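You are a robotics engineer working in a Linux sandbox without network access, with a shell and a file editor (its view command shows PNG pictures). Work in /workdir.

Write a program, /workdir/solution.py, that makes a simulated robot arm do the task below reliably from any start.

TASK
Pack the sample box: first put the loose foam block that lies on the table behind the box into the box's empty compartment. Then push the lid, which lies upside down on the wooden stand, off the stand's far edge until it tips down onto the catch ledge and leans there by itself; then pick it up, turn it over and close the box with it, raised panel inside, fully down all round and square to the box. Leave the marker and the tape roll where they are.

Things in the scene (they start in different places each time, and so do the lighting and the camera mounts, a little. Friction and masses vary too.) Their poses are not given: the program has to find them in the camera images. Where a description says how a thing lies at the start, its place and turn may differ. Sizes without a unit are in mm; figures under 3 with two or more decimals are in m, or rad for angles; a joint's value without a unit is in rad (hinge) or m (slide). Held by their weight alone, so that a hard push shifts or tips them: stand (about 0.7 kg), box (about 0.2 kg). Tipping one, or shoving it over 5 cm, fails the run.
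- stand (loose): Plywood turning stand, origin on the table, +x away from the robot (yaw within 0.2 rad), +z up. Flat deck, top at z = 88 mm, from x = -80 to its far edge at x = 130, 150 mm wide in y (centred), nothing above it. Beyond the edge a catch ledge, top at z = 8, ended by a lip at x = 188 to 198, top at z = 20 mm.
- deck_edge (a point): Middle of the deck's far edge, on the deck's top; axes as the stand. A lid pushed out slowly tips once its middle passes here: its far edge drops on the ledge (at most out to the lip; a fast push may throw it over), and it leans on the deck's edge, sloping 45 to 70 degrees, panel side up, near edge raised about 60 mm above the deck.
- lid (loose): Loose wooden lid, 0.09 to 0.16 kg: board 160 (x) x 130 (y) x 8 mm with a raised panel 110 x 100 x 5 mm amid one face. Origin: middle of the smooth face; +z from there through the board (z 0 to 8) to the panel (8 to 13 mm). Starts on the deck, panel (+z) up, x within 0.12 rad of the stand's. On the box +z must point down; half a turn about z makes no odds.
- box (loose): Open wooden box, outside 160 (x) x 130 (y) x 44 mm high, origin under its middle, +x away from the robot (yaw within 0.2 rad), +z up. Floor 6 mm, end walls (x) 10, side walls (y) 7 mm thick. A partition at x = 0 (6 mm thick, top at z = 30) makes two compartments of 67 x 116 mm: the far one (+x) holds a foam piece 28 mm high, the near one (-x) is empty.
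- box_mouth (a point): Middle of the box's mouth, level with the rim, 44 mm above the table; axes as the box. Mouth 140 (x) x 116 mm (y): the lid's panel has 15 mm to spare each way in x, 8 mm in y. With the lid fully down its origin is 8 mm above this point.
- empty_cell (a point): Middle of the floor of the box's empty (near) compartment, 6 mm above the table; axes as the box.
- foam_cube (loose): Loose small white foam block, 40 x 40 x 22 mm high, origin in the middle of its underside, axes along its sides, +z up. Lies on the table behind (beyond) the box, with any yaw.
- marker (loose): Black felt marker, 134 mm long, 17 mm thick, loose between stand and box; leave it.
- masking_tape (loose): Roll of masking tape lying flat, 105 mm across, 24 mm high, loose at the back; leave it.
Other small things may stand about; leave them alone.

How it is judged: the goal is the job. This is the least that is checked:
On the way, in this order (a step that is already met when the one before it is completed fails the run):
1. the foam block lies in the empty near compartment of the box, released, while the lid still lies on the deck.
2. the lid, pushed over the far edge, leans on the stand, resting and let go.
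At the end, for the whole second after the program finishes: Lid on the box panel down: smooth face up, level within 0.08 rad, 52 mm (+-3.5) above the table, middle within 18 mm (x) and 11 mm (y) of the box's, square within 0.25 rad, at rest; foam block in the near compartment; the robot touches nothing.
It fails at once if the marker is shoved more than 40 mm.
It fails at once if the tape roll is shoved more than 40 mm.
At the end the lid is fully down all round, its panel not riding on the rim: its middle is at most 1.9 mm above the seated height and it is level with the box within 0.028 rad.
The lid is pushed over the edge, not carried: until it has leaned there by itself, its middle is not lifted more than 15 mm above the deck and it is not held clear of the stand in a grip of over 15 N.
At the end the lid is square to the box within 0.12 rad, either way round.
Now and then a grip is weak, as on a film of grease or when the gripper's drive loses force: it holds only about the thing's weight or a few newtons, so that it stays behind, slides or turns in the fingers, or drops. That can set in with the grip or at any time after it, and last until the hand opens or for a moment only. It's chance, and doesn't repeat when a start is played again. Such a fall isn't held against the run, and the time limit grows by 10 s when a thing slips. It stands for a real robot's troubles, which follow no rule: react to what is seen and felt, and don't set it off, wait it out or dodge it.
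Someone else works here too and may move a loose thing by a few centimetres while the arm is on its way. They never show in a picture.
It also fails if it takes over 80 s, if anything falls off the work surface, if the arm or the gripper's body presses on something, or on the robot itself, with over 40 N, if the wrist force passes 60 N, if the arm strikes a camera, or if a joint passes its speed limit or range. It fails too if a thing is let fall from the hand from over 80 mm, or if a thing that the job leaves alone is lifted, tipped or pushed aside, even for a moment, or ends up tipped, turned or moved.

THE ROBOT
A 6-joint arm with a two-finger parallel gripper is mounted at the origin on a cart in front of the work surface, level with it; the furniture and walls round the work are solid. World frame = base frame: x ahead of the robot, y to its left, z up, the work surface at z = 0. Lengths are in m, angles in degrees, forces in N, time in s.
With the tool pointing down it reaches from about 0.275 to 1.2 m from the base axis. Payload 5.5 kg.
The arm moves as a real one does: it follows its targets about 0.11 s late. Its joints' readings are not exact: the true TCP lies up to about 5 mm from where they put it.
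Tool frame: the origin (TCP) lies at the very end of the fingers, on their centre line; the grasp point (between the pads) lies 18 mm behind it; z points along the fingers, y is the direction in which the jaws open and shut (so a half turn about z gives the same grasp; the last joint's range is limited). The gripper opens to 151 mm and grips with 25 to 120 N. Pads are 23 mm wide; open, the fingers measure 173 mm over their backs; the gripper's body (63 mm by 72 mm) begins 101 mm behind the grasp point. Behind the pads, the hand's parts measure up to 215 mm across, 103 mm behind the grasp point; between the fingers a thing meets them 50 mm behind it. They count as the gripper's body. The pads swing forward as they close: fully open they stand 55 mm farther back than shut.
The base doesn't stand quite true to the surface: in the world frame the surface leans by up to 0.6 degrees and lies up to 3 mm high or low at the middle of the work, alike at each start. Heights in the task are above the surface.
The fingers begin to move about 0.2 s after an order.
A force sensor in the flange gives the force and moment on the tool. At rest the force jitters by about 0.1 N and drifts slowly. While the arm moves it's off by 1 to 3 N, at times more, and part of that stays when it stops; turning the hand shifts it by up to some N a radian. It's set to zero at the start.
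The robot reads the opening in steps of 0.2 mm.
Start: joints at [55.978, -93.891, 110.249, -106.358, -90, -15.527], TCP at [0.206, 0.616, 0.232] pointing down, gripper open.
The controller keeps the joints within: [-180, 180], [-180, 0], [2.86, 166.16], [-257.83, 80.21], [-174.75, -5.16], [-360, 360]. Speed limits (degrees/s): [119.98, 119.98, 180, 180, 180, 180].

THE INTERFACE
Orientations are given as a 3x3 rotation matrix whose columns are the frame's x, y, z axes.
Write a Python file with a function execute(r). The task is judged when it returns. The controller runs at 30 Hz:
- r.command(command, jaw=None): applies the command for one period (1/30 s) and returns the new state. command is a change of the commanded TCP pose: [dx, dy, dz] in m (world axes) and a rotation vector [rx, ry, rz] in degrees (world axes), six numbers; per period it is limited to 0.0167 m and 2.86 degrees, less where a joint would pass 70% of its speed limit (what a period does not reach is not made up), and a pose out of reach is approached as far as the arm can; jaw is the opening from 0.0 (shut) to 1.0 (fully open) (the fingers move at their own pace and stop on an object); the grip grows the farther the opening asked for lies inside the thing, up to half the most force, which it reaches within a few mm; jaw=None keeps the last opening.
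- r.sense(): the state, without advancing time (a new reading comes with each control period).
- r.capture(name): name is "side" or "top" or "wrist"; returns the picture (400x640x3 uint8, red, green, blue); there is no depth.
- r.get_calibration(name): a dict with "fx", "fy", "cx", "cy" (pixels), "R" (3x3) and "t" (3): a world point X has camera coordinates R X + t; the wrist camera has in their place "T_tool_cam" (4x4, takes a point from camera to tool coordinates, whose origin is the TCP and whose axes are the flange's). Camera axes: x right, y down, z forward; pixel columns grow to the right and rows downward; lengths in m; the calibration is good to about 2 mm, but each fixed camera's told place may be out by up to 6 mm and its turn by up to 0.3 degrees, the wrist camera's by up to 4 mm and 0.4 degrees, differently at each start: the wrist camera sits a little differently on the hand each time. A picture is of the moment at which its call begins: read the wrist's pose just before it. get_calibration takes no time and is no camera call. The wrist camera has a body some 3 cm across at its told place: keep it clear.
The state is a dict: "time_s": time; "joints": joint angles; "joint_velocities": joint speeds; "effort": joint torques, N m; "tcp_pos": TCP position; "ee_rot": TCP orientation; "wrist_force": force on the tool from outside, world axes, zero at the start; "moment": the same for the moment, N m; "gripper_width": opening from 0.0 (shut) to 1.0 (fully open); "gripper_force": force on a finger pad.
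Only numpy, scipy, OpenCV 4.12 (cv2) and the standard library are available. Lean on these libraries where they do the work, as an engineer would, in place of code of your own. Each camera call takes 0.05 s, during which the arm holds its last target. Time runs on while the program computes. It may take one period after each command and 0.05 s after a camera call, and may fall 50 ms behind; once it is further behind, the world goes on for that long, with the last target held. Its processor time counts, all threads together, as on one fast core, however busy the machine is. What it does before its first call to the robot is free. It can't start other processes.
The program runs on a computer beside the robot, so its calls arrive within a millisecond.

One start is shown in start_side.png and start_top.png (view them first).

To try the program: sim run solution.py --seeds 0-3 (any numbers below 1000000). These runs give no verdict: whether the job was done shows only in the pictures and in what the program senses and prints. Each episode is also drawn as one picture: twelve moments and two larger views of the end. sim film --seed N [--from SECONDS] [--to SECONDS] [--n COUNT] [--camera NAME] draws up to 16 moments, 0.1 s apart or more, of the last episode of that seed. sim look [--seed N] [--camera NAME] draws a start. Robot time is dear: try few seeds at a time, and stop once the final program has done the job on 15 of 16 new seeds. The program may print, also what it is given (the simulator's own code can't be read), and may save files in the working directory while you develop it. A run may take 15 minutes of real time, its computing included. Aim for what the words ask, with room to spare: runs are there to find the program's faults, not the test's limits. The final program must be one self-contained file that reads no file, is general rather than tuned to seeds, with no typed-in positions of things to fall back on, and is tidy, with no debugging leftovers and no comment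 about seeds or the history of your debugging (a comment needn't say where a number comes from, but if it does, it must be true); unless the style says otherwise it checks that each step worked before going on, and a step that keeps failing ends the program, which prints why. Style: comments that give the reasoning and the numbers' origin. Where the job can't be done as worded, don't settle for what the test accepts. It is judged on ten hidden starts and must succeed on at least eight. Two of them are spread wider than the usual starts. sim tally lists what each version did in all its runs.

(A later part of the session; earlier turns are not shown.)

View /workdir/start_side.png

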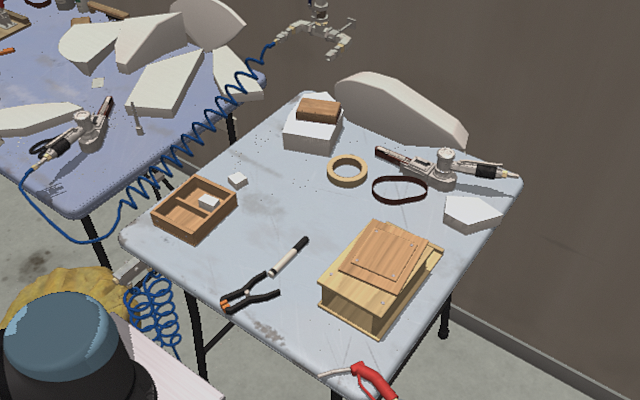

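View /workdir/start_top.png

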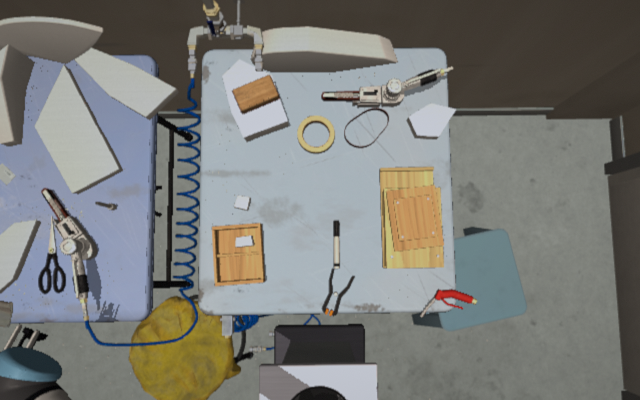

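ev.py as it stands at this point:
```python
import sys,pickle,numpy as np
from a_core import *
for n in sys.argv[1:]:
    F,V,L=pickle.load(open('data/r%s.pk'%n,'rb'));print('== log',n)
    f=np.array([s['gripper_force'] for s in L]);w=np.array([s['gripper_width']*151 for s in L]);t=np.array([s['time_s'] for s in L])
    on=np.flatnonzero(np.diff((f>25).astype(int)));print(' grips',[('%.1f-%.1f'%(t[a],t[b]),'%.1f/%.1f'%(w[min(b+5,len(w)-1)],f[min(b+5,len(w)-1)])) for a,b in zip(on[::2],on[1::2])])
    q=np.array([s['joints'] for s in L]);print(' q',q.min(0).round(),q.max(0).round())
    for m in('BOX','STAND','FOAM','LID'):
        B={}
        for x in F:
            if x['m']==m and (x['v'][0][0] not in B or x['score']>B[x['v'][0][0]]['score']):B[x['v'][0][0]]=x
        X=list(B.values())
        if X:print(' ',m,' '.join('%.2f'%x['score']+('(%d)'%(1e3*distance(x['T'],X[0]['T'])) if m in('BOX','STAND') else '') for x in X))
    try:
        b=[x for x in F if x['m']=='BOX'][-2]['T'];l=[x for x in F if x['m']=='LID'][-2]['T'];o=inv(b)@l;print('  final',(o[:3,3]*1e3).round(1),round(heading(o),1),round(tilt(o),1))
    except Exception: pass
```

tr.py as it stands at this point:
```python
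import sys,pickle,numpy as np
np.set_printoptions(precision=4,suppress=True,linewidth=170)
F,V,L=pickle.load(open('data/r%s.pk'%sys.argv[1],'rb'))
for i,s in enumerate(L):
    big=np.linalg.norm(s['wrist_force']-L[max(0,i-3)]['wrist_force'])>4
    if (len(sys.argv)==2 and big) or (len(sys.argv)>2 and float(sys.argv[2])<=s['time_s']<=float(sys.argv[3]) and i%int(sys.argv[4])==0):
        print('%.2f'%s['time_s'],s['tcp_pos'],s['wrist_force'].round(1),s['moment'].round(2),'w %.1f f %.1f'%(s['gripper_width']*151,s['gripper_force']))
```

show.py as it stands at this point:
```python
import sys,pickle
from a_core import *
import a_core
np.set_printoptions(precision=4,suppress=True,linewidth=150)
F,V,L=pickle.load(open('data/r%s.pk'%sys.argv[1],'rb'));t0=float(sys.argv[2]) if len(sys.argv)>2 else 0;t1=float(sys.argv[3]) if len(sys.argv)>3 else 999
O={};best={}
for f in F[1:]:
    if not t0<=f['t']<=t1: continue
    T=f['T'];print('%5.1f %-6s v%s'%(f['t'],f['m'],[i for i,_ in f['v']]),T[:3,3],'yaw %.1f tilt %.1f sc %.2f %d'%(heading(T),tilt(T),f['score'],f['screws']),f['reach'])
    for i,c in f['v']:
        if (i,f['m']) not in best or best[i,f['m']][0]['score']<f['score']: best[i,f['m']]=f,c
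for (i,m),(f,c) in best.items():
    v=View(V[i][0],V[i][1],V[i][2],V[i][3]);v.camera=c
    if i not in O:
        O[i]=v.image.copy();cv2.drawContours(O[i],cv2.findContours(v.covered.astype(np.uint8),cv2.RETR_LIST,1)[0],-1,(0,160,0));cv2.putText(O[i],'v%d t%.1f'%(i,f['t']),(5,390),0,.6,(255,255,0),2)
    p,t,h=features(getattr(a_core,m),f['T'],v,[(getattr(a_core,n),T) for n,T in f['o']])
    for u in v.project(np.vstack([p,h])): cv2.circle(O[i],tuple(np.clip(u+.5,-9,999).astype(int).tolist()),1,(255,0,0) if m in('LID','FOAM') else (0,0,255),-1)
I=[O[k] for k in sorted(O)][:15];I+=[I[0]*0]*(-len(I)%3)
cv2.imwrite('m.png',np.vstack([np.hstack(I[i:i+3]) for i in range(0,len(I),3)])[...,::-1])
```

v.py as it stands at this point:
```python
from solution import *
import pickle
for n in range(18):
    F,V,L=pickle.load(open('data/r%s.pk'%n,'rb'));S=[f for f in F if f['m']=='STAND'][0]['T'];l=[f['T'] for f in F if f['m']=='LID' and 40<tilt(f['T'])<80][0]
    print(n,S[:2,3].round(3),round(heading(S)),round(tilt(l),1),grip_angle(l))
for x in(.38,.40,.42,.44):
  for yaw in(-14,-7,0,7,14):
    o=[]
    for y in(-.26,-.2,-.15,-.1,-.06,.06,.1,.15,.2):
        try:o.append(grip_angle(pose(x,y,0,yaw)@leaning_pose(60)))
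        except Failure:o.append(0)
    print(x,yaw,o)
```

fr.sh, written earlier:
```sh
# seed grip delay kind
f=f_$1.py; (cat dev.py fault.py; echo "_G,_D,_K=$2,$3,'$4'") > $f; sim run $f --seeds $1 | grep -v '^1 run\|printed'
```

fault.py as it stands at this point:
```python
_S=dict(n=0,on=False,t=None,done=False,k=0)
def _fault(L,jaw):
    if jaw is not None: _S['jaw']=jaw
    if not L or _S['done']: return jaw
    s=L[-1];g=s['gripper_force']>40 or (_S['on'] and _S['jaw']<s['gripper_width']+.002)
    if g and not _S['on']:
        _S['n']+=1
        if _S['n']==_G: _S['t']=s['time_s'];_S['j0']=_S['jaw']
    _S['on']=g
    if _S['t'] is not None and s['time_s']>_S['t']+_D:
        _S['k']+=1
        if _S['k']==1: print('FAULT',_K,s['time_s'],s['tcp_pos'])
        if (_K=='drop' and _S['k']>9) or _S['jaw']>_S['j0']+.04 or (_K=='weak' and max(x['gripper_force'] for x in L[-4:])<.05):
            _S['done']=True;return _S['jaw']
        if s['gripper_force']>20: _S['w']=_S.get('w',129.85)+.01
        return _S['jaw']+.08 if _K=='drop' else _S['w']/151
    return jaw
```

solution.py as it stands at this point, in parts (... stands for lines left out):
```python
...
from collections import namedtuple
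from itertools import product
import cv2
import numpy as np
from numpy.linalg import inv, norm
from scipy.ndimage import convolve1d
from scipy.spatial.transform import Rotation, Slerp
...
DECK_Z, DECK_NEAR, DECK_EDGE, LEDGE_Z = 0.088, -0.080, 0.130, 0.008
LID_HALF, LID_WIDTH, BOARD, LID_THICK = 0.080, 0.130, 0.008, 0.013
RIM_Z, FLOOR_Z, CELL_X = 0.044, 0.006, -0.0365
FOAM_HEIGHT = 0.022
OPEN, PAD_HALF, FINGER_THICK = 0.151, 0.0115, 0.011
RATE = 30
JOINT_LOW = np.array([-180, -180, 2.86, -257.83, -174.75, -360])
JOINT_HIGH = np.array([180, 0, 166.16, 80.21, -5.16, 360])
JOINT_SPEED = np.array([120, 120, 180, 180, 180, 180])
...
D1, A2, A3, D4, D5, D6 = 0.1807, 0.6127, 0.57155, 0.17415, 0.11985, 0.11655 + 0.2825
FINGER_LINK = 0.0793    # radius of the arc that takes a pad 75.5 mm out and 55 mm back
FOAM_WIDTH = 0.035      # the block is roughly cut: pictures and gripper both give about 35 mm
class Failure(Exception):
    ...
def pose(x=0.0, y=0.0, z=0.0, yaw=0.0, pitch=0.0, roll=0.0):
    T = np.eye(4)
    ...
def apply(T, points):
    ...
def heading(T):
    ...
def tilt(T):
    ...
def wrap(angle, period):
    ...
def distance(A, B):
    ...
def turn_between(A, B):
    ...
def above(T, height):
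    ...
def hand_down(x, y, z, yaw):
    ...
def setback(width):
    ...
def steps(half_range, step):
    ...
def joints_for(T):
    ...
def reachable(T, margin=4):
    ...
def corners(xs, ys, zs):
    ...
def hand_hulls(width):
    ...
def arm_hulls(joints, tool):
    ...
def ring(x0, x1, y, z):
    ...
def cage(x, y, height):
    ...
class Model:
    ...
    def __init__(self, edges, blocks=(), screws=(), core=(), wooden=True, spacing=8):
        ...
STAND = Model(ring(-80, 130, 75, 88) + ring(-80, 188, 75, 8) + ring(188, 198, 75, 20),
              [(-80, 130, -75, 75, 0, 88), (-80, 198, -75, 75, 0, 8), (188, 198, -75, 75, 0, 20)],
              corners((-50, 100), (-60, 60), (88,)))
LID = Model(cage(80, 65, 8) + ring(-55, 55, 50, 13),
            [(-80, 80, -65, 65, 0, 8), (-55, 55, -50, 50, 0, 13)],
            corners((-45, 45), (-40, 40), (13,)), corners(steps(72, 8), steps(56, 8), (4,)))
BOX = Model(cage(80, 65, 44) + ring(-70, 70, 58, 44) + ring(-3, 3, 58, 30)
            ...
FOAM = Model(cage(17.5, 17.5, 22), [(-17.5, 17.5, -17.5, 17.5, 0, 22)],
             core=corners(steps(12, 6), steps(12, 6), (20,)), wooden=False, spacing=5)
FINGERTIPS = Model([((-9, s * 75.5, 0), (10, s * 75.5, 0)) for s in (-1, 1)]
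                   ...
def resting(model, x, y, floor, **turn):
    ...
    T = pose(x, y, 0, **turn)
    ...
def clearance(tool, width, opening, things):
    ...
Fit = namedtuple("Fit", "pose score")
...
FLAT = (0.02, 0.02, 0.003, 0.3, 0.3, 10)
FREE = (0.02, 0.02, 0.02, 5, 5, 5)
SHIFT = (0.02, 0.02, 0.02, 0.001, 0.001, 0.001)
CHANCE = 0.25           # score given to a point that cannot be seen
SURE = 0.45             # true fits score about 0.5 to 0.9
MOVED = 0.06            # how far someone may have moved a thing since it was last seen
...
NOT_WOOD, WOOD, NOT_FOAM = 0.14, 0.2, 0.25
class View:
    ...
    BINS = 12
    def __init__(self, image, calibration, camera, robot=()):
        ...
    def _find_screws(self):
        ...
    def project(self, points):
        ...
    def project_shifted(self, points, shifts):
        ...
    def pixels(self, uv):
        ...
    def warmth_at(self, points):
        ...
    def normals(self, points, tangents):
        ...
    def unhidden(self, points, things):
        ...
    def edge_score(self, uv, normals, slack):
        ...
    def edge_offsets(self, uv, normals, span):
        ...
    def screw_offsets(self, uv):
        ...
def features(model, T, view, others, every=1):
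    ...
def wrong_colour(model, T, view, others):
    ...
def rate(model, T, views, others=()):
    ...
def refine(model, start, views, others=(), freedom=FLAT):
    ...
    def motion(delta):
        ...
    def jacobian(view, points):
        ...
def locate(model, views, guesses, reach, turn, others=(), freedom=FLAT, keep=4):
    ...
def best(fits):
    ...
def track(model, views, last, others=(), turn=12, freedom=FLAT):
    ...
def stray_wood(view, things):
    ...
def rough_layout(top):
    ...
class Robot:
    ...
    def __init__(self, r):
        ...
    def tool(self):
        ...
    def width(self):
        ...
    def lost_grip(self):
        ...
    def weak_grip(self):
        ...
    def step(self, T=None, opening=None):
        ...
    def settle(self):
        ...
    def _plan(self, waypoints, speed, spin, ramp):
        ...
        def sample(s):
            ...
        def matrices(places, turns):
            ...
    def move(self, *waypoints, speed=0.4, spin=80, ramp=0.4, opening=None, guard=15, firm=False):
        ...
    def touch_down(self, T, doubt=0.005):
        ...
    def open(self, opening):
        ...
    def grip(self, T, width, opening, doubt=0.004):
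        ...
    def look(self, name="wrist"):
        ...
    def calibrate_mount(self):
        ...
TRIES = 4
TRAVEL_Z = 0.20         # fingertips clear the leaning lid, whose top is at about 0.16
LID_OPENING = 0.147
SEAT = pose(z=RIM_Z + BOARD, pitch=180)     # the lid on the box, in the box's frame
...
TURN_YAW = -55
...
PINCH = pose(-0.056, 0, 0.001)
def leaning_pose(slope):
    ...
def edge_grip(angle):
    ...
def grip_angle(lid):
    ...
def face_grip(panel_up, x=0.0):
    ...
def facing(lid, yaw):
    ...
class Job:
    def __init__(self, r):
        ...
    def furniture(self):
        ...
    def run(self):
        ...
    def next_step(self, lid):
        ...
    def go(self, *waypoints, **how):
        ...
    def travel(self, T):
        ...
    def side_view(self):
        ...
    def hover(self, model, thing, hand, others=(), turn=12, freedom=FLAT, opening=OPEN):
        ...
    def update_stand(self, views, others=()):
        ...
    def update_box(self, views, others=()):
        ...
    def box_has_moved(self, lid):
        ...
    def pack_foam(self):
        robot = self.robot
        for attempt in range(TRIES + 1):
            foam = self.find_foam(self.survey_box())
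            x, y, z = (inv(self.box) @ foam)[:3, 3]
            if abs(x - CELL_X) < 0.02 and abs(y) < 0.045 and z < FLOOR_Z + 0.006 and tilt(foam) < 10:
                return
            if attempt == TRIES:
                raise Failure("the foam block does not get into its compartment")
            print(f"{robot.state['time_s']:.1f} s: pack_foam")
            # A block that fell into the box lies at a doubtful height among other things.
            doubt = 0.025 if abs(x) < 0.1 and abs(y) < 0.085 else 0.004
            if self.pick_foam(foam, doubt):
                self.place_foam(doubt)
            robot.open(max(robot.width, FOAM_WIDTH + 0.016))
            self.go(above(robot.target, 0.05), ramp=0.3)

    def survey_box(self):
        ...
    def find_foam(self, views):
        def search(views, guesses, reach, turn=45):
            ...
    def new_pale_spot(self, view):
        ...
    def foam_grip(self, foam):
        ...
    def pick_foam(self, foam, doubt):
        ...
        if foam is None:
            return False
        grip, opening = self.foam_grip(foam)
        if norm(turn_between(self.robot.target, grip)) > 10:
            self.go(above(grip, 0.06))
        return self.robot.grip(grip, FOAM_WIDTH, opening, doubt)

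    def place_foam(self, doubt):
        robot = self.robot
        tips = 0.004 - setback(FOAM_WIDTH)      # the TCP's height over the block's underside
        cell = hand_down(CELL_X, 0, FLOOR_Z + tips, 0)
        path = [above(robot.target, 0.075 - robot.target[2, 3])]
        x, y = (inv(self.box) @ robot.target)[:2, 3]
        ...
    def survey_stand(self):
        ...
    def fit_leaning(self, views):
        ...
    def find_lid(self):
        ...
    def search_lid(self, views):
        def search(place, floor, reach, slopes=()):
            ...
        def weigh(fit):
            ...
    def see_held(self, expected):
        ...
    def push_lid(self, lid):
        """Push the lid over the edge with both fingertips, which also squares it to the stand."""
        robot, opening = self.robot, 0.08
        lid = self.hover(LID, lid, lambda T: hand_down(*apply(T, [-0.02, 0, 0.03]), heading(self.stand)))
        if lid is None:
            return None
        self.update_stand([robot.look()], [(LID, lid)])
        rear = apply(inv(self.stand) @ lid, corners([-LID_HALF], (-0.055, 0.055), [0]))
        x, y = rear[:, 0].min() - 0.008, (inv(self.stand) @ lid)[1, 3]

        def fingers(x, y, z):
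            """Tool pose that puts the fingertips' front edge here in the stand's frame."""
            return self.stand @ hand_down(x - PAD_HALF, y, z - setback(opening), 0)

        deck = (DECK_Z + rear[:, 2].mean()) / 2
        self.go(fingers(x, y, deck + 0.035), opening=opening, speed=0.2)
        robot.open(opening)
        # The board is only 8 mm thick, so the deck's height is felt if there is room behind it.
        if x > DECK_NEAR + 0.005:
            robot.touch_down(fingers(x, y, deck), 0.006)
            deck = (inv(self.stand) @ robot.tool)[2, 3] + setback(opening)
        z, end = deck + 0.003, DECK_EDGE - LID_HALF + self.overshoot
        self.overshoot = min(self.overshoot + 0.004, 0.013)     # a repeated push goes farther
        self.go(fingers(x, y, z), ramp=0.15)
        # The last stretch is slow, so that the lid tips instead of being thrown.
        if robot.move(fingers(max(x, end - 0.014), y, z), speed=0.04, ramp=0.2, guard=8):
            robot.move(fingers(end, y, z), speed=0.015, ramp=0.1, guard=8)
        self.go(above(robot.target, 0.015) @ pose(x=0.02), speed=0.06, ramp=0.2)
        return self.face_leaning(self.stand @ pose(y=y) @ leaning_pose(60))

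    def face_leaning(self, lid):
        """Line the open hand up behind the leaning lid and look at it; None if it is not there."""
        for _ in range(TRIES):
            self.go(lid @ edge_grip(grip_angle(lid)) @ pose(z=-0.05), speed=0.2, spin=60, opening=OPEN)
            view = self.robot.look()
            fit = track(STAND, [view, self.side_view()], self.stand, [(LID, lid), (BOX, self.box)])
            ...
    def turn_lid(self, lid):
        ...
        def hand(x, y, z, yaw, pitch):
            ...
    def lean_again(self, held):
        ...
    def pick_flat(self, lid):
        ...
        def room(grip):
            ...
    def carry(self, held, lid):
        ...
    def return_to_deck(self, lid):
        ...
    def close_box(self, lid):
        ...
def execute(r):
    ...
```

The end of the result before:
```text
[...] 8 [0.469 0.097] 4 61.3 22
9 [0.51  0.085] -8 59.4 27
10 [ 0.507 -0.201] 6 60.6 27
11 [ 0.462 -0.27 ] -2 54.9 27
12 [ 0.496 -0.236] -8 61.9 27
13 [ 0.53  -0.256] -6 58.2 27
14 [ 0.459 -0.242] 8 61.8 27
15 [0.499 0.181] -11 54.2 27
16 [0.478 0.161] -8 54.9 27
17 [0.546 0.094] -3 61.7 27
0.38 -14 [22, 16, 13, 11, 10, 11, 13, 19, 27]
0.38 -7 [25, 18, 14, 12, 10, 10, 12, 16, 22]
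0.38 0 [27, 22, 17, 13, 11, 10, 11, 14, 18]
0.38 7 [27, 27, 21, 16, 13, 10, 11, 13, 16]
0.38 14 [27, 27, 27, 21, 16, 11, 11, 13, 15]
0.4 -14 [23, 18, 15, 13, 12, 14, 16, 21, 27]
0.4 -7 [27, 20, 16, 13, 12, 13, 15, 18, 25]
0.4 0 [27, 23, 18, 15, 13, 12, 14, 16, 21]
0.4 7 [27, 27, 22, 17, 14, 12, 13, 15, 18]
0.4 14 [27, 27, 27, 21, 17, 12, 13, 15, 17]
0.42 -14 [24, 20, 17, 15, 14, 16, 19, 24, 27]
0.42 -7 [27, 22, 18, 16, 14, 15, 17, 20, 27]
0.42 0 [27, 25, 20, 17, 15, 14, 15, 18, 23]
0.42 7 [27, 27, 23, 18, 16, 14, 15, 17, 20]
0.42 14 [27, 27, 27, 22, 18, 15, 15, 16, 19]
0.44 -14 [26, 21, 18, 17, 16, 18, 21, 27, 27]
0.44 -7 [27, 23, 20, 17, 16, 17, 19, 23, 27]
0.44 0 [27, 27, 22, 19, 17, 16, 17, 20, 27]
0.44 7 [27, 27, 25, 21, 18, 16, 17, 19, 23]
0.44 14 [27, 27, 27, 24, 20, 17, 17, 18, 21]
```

```bash
cd /workdir; sed -i "s/if s\['gripper_force'\]>20: _S\['w'\]=_S.get('w',129.85)+.01/if _S['k']==1 or (_S['k']>7 and s['gripper_force']>4): _S['w']=_S.get('w',130.22)+.004/" fault.py
cat > dist.py <<'E'
def _wrap(name,d,what,arg):
    f=getattr(Job,name);n=[0]
    def g(s,*a):
        n[0]+=1;a=list(a)
        if n[0]==1:
            for w in what:setattr(s,w,pose(*d)@getattr(s,w))
            if arg:a[0]=pose(*d)@a[0]
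        return f(s,*a)
    g.__name__=name;setattr(Job,name,g)
_wrap('pick_foam',(.025,.03),[],1);_wrap('place_foam',(.03,-.025),['box'],0);_wrap('push_lid',(-.03,.025),['stand'],1)
_wrap('face_leaning',(-.025,-.025),['stand'],1);_wrap('close_box',(.025,.03),['box'],1)
_ga=grip_angle
def grip_angle(l): return min(12,_ga(l))
E
cat dev.py dist.py > f_d.py; sim run f_d.py --seeds 18; sh fr.sh 19 2 1.3 weak; sh fr.sh 20 2 1.15 drop; sh fr.sh 21 2 0.8 drop
```

```text
seed 18: stopped at 3.23 s: the force at the wrist passed 60 N (3.23 s, 0.09 s of it while the program computed)
  peaks (forces smoothed over 0.04 s; joint_speed as a share of its limit): {'wrist_N': 60.66, 'joint_speed': 0.6}
  printed:
    2.3 s: pack_foam
seed 18 drawn, picture: /workdir/pics/film_26_18.png
1 run
seed 19: ran (59.92 s, 1.08 s of it while the program computed)
  peaks (forces smoothed over 0.04 s; joint_speed as a share of its limit): {'wrist_N': 13.36, 'joint_speed': 0.6}
    2.4 s: pack_foam
    14.7 s: push_lid
    25.1 s: turn_lid
    FAULT weak 29.0917 [ 0.625  -0.2507  0.1976]
    29.7 s: the grip on the lid has slipped; leaning it again
    38.4 s: turn_lid
    48.3 s: close_box
    The box is packed and closed.
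    log 18 t 58.5333
seed 19 drawn, picture: /workdir/pics/film_27_19.png
seed 20: ran (68.84 s, 1.93 s of it while the program computed)
  peaks (forces smoothed over 0.04 s; joint_speed as a share of its limit): {'wrist_N': 21.29, 'joint_speed': 0.6}
    2.4 s: pack_foam
    15.0 s: push_lid
    26.4 s: turn_lid
    FAULT drop 30.2167 [ 0.6398 -0.2811  0.1972]
    30.9 s: the grip on the lid has slipped; leaning it again
    38.9 s: turn_lid
    49.6 s: close_box
    53.8 s: the lid is not where it should be; looking for it
    55.9 s: close_box
    The box is packed and closed.
    log 19 t 67.4333
seed 20 drawn, picture: /workdir/pics/film_28_20.png
seed 21: ran (67.84 s, 3.14 s of it while the program computed)
  peaks (forces smoothed over 0.04 s; joint_speed as a share of its limit): {'wrist_N': 16.12, 'joint_speed': 0.6}
    3.2 s: pack_foam
    15.7 s: push_lid
    27.1 s: turn_lid
    FAULT drop 30.5 [0.5974 0.1205 0.1556]
    31.1 s: the grip on the lid has slipped; leaning it again
    31.3 s: the lid is not where it should be; looking for it
    33.0 s: turn_lid
    48.1 s: close_box
    52.2 s: the lid is not where it should be; looking for it
    54.4 s: close_box
    The box is packed and closed.
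    log 20 t 66.4417
seed 21 drawn, picture: /workdir/pics/film_29_21.png
```

```bash
cd /workdir; python3 ev.py 18 19 20; python3 tr.py 19 52.7 54 2; echo; python3 tr.py 20 51.1 52.4 2; python3 show.py 20 31 38
```

View /workdir/pics/film_26_18.png

```text
== log 18
 grips [('6.2-11.2', '50.9/0.0'), ('27.7-29.3', '130.3/4.8'), ('41.0-46.6', '148.3/0.0'), ('51.5-57.3', '147.6/0.0')]
 q [ -68. -112.   82. -207.  -95. -235.] [ 56. -53. 155. -59. -38. -16.]
  BOX 0.72(0) 0.66(6) 0.77(0) 0.75(0) 0.64(0) 0.68(1)
  STAND 0.92(0) 0.80(1) 0.80(6) 0.81(5)
  FOAM 0.73 0.61 0.48 0.66
  LID 0.88 0.89 0.72 0.72 0.79 0.75 0.76 0.72 0.70 0.69 0.72 0.74
  final [-0.6 -1.2 50.6] -0.9 179.9
== log 19
 grips [('6.2-11.3', '50.9/0.0'), ('29.0-30.4', '137.0/0.1'), ('30.8-36.1', '147.8/0.0'), ('41.5-41.8', '128.6/103.6'), ('42.0-48.0', '148.3/0.0'), ('52.8-53.1', '130.1/3.6'), ('53.4-54.0', '147.6/0.0'), ('60.2-66.2', '147.6/0.0')]
 q [ -75. -107.   82. -208.  -96. -242.] [ 56. -53. 159. -60. -32. -16.]
  BOX 0.74(0) 0.74(4) 0.75(1) 0.75(0) 0.75(0) 0.72(0) 0.70(1)
  STAND 0.87(0) 0.77(2) 0.80(7) 0.81(7) 0.83(3) 0.78(7) 0.83(1)
  FOAM 0.71 0.63 0.58 0.70
  LID 0.90 0.89 0.67 0.66 0.50 0.53 0.73 0.75 0.72 0.71 0.72 0.69 0.70 0.67 0.74 0.76
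  final [ 0.4 -2.  50.5] -0.1 179.8
== log 20
 grips [('7.0-11.9', '50.9/0.0'), ('29.6-30.7', '137.0/0.0'), ('39.3-46.4', '148.5/0.0'), ('51.3-51.6', '129.9/6.2'), ('59.3-65.2', '148.9/0.0')]
 q [ -52. -123.  110. -225. -102. -225.] [ 56. -71. 163. -71. -61. -16.]
  BOX 0.79(0) 0.81(10) 0.81(0) 0.82(0) 0.84(0) 0.83(0) 0.74(1) 0.75(2)
  STAND 0.88(0) 0.74(1) 0.89(1) 0.88(1) 0.89(3) 0.68(4) 0.80(2) 0.83(3)
  FOAM 0.74 0.58 0.61 0.66
  LID 0.93 0.90 0.75 0.75 0.01 0.79 0.72 0.70 0.58 0.60 0.73 0.71 0.77 0.73 0.76 0.79
  final [-3.  -1.5 51.1] 0.6 179.7
52.73 [ 0.5439 -0.2857  0.0609] [-4.9 -3.8 -0.7] [-0.05  0.11 -0.05] w 131.4 f 0.0
52.80 [ 0.5439 -0.2857  0.0621] [-4.8 -3.6 -1.5] [-0.02  0.11 -0.05] w 129.9 f 12.8
52.87 [ 0.5439 -0.2857  0.063 ] [-4.9 -3.5 -1.1] [-0.05  0.1  -0.05] w 128.6 f 59.5
52.93 [ 0.544  -0.2858  0.0636] [-4.1 -3.8 -0. ] [-0.05  0.   -0.05] w 127.7 f 99.1
53.00 [ 0.544  -0.2857  0.0636] [-3.9 -3.9 -0.2] [-0.15 -0.07 -0.07] w 127.7 f 99.1
53.07 [ 0.5439 -0.2857  0.0636] [-4.  -4.1 -0.2] [-0.16 -0.09 -0.05] w 127.7 f 99.1
53.13 [ 0.5438 -0.2856  0.0635] [-4.5 -3.6 -1.1] [-0.04  0.12 -0.04] w 129.9 f 11.8
53.20 [ 0.5438 -0.2856  0.0637] [-4.7 -3.6 -0.7] [-0.05  0.14 -0.04] w 130.1 f 4.1
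53.27 [ 0.5438 -0.2856  0.0639] [-4.7 -3.6 -0.6] [-0.08  0.15 -0.05] w 130.1 f 3.6
53.33 [ 0.5438 -0.2856  0.0641] [-4.5 -3.7 -0.9] [-0.08  0.09 -0.05] w 130.1 f 3.5
53.40 [ 0.5438 -0.2856  0.0647] [-4.4 -3.4 -1.4] [-0.07  0.12 -0.04] w 130.1 f 3.4
53.47 [ 0.544  -0.2858  0.0667] [-6.8 -2.6 16.7] [ 0.4   1.23 -0.04] w 127.5 f 92.1
53.53 [ 0.5441 -0.2859  0.0682] [-4.8 -3.7  0.4] [-0.05  0.09 -0.05] w 127.2 f 98.9
53.60 [ 0.544  -0.2859  0.0671] [-8.3 -0.2 19.5] [ 1.09  1.41 -0.03] w 127.5 f 100.8
53.67 [ 0.5441 -0.286   0.067 ] [-14.    4.   21.1] [ 2.78  3.46 -0.07] w 127.5 f 100.7
53.73 [ 0.5441 -0.286   0.0673] [-4.8 -3.9 -1.1] [-0.04  0.13 -0.04] w 127.2 f 99.1
53.80 [ 0.5441 -0.286   0.0673] [-4.9 -3.8 -1.2] [-0.06  0.1  -0.04] w 127.2 f 99.0
53.87 [ 0.5441 -0.286   0.0674] [-4.6 -3.7 -1.2] [-0.05  0.11 -0.05] w 127.2 f 99.0
53.93 [ 0.5441 -0.286   0.0674] [-4.8 -3.7 -1.5] [-0.06  0.11 -0.04] w 127.2 f 99.0
54.00 [ 0.5441 -0.2859  0.0673] [-5.  -3.4  0. ] [-0.01  0.15 -0.05] w 131.2 f 0.0

51.11 [0.5014 0.1259 0.0596] [-0.9  0.7 -0.6] [-0.02  0.02 -0.04] w 133.9 f 0.0
51.17 [0.5014 0.1259 0.0608] [-1.   0.5 -0.3] [-0.02  0.03 -0.05] w 132.3 f 0.0
51.24 [0.5014 0.1259 0.062 ] [-1.6  0.6 -0.3] [-0.08  0.12 -0.04] w 130.6 f 0.2
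51.31 [0.5014 0.1259 0.0631] [-0.9  0.7 -1. ] [-0.01  0.02 -0.03] w 129.2 f 34.6
51.38 [0.5014 0.1259 0.0638] [-0.9  0.7 -0.8] [-0.01  0.03 -0.04] w 128.1 f 79.0
51.44 [0.5015 0.1259 0.0641] [-0.9  0.6  1.2] [-0.04  0.03 -0.05] w 127.7 f 97.9
51.51 [0.5015 0.1259 0.0642] [-0.3  0.5  0.6] [-0.03 -0.14 -0.04] w 127.7 f 98.2
51.58 [0.5014 0.1259 0.0641] [-1.   0.5 -0.7] [-0.02  0.02 -0.04] w 129.2 f 34.2
51.64 [0.5013 0.1259 0.0641] [-1.1  0.8 -0.9] [-0.02  0.02 -0.03] w 129.9 f 6.5
51.71 [0.5013 0.1259 0.0643] [-1.1  0.4 -0.4] [-0.07  0.12 -0.03] w 129.9 f 6.2
51.77 [0.5013 0.1259 0.0645] [-1.2  0.3 -0.5] [-0.06  0.05 -0.04] w 129.9 f 6.1
51.84 [0.5012 0.1259 0.0648] [-0.6  0.8 -0.6] [-0.02 -0.   -0.04] w 129.9 f 6.0
51.91 [0.5012 0.1259 0.0659] [-0.7  0.8 -0.7] [-0.02  0.01 -0.03] w 129.9 f 5.3
51.98 [0.5012 0.1259 0.0677] [-1.1  0.5 -0.1] [-0.12  0.17 -0.04] w 129.9 f 3.7
52.04 [0.5013 0.1258 0.0698] [-4.4 -1.2  2.7] [-0.6   0.95 -0.04] w 128.8 f 2.8
52.11 [0.5014 0.1258 0.0713] [-1.   0.9  0.6] [-0.01  0.02 -0.03] w 125.3 f 0.0
52.17 [0.5015 0.1258 0.072 ] [-1.6  0.2  1.1] [-0.21  0.29 -0.03] w 125.0 f 1.3
52.24 [0.5014 0.1258 0.0721] [-2.3 -0.1  1.9] [-0.32  0.45 -0.05] w 125.0 f 2.0
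52.31 [0.5014 0.1258 0.0721] [-2.1 -0.3  2. ] [-0.29  0.41 -0.03] w 125.0 f 1.9
52.38 [0.5014 0.1258 0.0721] [-2.1 -0.2  1.9] [-0.29  0.4  -0.03] w 125.0 f 1.9
 31.1 LID    v[18] [ 0.0265 -0.0449  0.    ] yaw -90.5 tilt 89.9 sc -0.20 0 0.002
 31.2 LID    v[18] [-0.0135 -0.0665  0.    ] yaw 68.7 tilt 90.1 sc 0.01 0 0.02
 33.1 STAND  v[19, 20] [ 0.4559  0.1536 -0.0031] yaw -9.5 tilt 0.6 sc 0.89 0 0.004
 33.2 STAND  v[19, 20] [ 0.4559  0.1536 -0.0031] yaw -9.5 tilt 0.6 sc 0.89 0 0.06
 33.2 BOX    v[19, 20] [ 0.4728 -0.282   0.0013] yaw -8.9 tilt 0.2 sc 0.83 0 0.004
 33.2 BOX    v[19, 20] [ 0.4733 -0.282   0.0012] yaw -8.9 tilt 0.2 sc 0.84 0 0.06
 33.3 LID    v[19] [0.4788 0.1603 0.0869] yaw -6.5 tilt 0.0 sc 0.42 0 (0.1, 0.07)
 33.3 LID    v[19, 20] [0.4849 0.1573 0.0865] yaw -9.3 tilt 0.0 sc 0.43 0 0.004
 33.4 LID    v[19, 20] [0.4842 0.1571 0.097 ] yaw -9.2 tilt 180.0 sc 0.51 0 0.004
 33.5 LID    v[19, 20] [0.5909 0.1301 0.0747] yaw -9.7 tilt 53.6 sc 0.79 0 (0.002, 0.055)
 33.7 LID    v[19] [ 0.4787 -0.2627  0.049 ] yaw 81.2 tilt 5.9 sc 0.50 0 0.06
 33.7 LID    v[19, 20] [ 0.4697 -0.2749  0.0452] yaw 77.8 tilt 10.9 sc 0.52 0 0.004
 33.8 LID    v[19, 20] [ 0.4699 -0.2677  0.0539] yaw 80.9 tilt 173.4 sc 0.58 0 0.004
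 35.7 STAND  v[21, 22] [ 0.4539  0.1563 -0.0026] yaw -9.9 tilt 0.5 sc 0.67 0 0.004
 35.8 STAND  v[21, 22] [ 0.453   0.1519 -0.0019] yaw -9.6 tilt 0.6 sc 0.68 0 0.06
 35.8 LID    v[21] [0.5847 0.132  0.078 ] yaw -4.8 tilt 60.9 sc 0.72 0 (0.002, 0.055)
 36.8 STAND  v[23, 24] [0.4538 0.1543 0.0002] yaw -9.6 tilt 0.6 sc 0.80 0 0.004
 36.9 STAND  v[23, 24] [0.4535 0.1544 0.0001] yaw -9.6 tilt 0.6 sc 0.79 0 0.06
 36.9 LID    v[23] [0.5875 0.1318 0.0767] yaw -6.0 tilt 60.8 sc 0.70 0 (0.002, 0.055)
```

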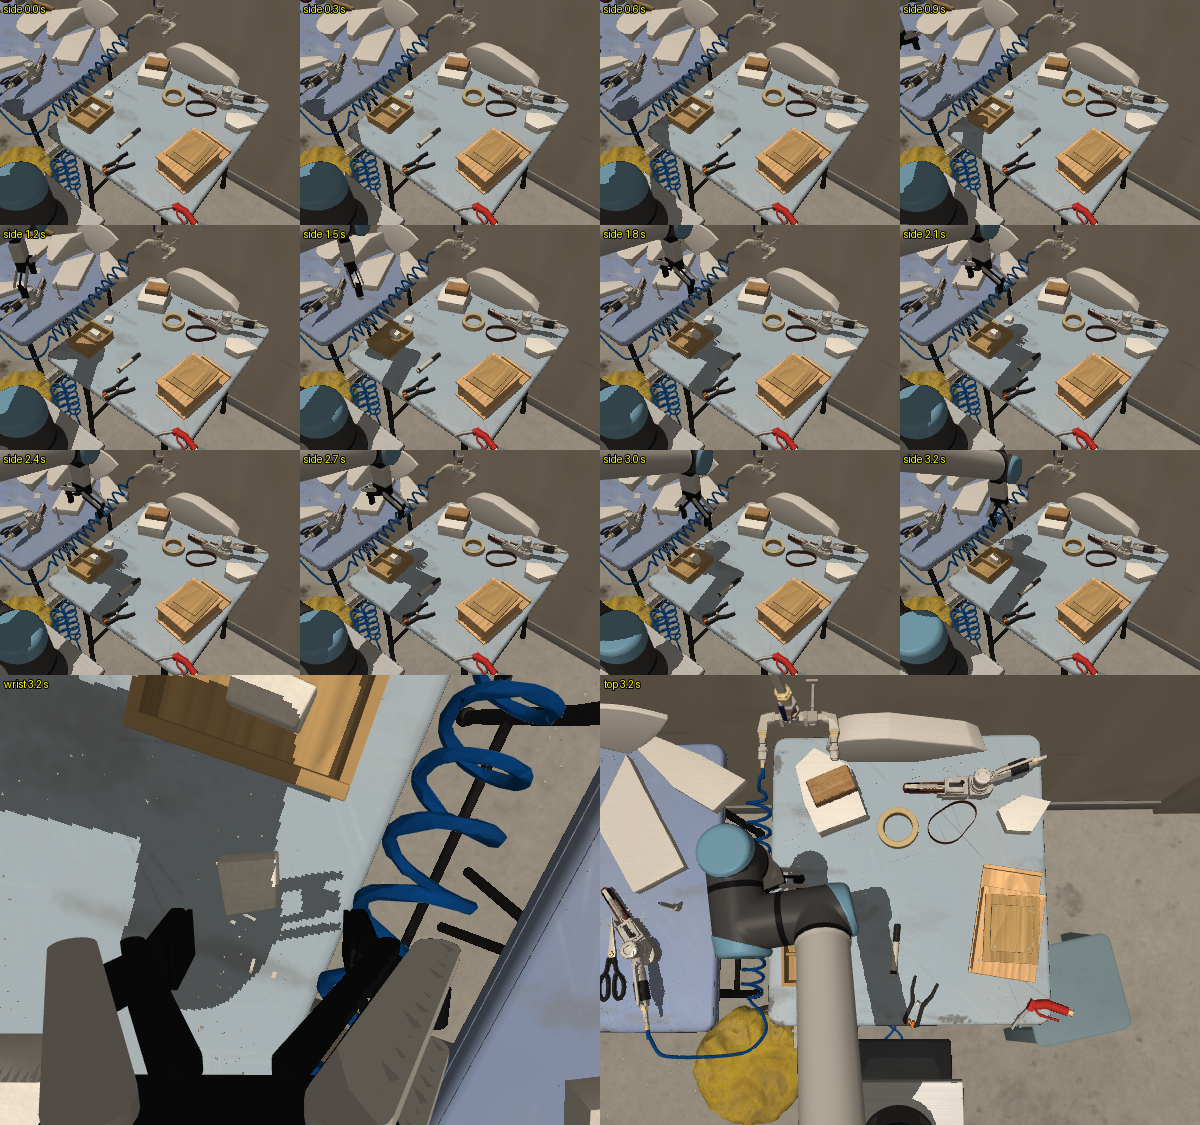

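```bash
cd /workdir; cat > v.py <<'E'
from solution import *
import pickle
np.set_printoptions(precision=3,suppress=True,linewidth=170)
def blue(v):
    im=v.image.astype(float);return ((im[...,2]-im[...,0])/(im[...,2]+15)>.4).astype(np.uint8)
G=corners(np.arange(.25,.9,.01),np.arange(.2,.45,.003),np.arange(-.05,.32,.003));votes=np.zeros(len(G));cnt=votes.copy();sv=votes.copy();O=[]
for n in range(1,21):
    F,V,L=pickle.load(open('data/r%s.pk'%n,'rb'))
    cams={i:c for f in F for i,c in f['v']}
    for i,x in enumerate(V):
        if i<2 or i not in cams: continue
        w='T_tool_cam' in x[1]
        if not(i==3 or (w and x[2][1,3]>.05 and x[2][2,3]>.4)): continue
        v=View(*x[:4])
        if not w: v.camera=cams[i]
        k=61 if w else 21
        m=cv2.morphologyEx(blue(v),cv2.MORPH_CLOSE,cv2.getStructuringElement(2,(k,k)));m=cv2.dilate(m,np.ones((3,3)));p=v.pixels(v.project(G));ok=~v.covered.take(p)
        if w: votes+=m.take(p)*ok;cnt+=ok
        else: sv+=np.where(ok,m.take(p)*2.-1,0)
    if n in(5,6,14): O.append(np.hstack([np.where(blue(View(*V[i][:4]))[...,None],[255,0,0],V[i][0]) for i in(1,3)]))
cv2.imwrite('m.png',np.vstack(O)[...,::-1].astype(np.uint8))
H=G[(votes>.6*cnt)&(cnt>2)&(sv>0)];np.save('hose.npy',H)
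for x in np.unique(H[:,0])[::3]:
    h=H[abs(H[:,0]-x)<.015];print(round(x,2),h[:,1:].min(0),h[:,1:].max(0))
from scipy.spatial import cKDTree
K=cKDTree(H)
for n in range(21):
    F,V,L=pickle.load(open('data/r%s.pk'%n,'rb'));d=[]
    for s in L[::3]:
        P=np.vstack([(h[:,None]+h).reshape(-1,3)/2 for h in hand_hulls(s['gripper_width']*OPEN)])[::3]@s['ee_rot'].T+s['tcp_pos'];d.append(K.query(P,distance_upper_bound=.15)[0].min())
    g=lambda m:[f for f in F if f['m']==m][0]['T'][:2,3]
    print(n,'box',g('BOX'),'foam',g('FOAM'),'stand',g('STAND'),'min %.0f at %.1f'%(min(d)*1e3,L[3*np.argmin(d)]['time_s']))
E
python3 v.py
```

View /workdir/m.png

```text
0.25 [ 0.329 -0.008] [0.347 0.01 ]
0.28 [ 0.311 -0.029] [0.35  0.031]
0.31 [ 0.293 -0.05 ] [0.374 0.085]
0.34 [ 0.287 -0.05 ] [0.398 0.106]
0.37 [ 0.299 -0.05 ] [0.428 0.124]
0.4 [ 0.287 -0.05 ] [0.425 0.142]
0.43 [ 0.281 -0.05 ] [0.422 0.151]
0.46 [ 0.275 -0.05 ] [0.422 0.169]
0.49 [ 0.272 -0.05 ] [0.422 0.178]
0.52 [ 0.269 -0.05 ] [0.425 0.187]
0.55 [ 0.266 -0.05 ] [0.428 0.199]
0.58 [ 0.263 -0.05 ] [0.428 0.211]
0.61 [ 0.212 -0.05 ] [0.434 0.25 ]
0.64 [ 0.281 -0.05 ] [0.437 0.202]
0.67 [ 0.29 -0.05] [0.443 0.178]
0.7 [ 0.305 -0.05 ] [0.437 0.127]
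0.73 [ 0.35  -0.047] [0.449 0.07 ]
0.76 [ 0.431 -0.05 ] [ 0.449 -0.029]
0 box [0.47  0.198] foam [0.421 0.23 ] stand [ 0.508 -0.149] min 1 at 33.9
1 box [0.529 0.204] foam [0.681 0.188] stand [ 0.522 -0.187] min 0 at 52.8
2 box [0.517 0.205] foam [0.664 0.199] stand [ 0.506 -0.288] min 1 at 49.9
3 box [ 0.544 -0.14 ] foam [ 0.688 -0.171] stand [0.464 0.11 ] min 47 at 39.3
4 box [ 0.511 -0.25 ] foam [ 0.664 -0.241] stand [0.497 0.096] min 36 at 44.7
5 box [ 0.519 -0.25 ] foam [ 0.661 -0.253] stand [0.445 0.167] min 1 at 26.5
6 box [ 0.53  -0.117] foam [ 0.685 -0.108] stand [0.438 0.174] min 2 at 27.0
7 box [ 0.513 -0.199] foam [ 0.649 -0.186] stand [0.438 0.166] min 3 at 27.4
8 box [ 0.412 -0.201] foam [ 0.561 -0.172] stand [0.469 0.097] min 46 at 29.2
9 box [ 0.468 -0.219] foam [ 0.613 -0.179] stand [0.51  0.085] min 29 at 16.0
10 box [0.539 0.128] foam [0.683 0.182] stand [ 0.507 -0.201] min 5 at 3.0
11 box [0.542 0.094] foam [0.681 0.142] stand [ 0.462 -0.27 ] min 16 at 3.0
12 box [0.51  0.118] foam [0.647 0.09 ] stand [ 0.496 -0.236] min 24 at 3.0
13 box [0.528 0.146] foam [0.673 0.135] stand [ 0.53  -0.256] min 13 at 3.0
14 box [0.478 0.169] foam [0.627 0.176] stand [ 0.459 -0.242] min 5 at 54.0
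15 box [ 0.543 -0.171] foam [ 0.695 -0.21 ] stand [0.499 0.181] min 0 at 28.4
16 box [ 0.524 -0.153] foam [ 0.667 -0.118] stand [0.478 0.161] min 1 at 26.5
17 box [ 0.496 -0.304] foam [ 0.649 -0.278] stand [0.546 0.094] min 19 at 39.0
18 box [0.473 0.144] foam [0.616 0.164] stand [ 0.519 -0.251] min 16 at 3.3
19 box [0.516 0.16 ] foam [0.655 0.159] stand [ 0.499 -0.283] min 4 at 66.8
20 box [ 0.473 -0.282] foam [ 0.613 -0.283] stand [0.456 0.154] min 13 at 35.6
```

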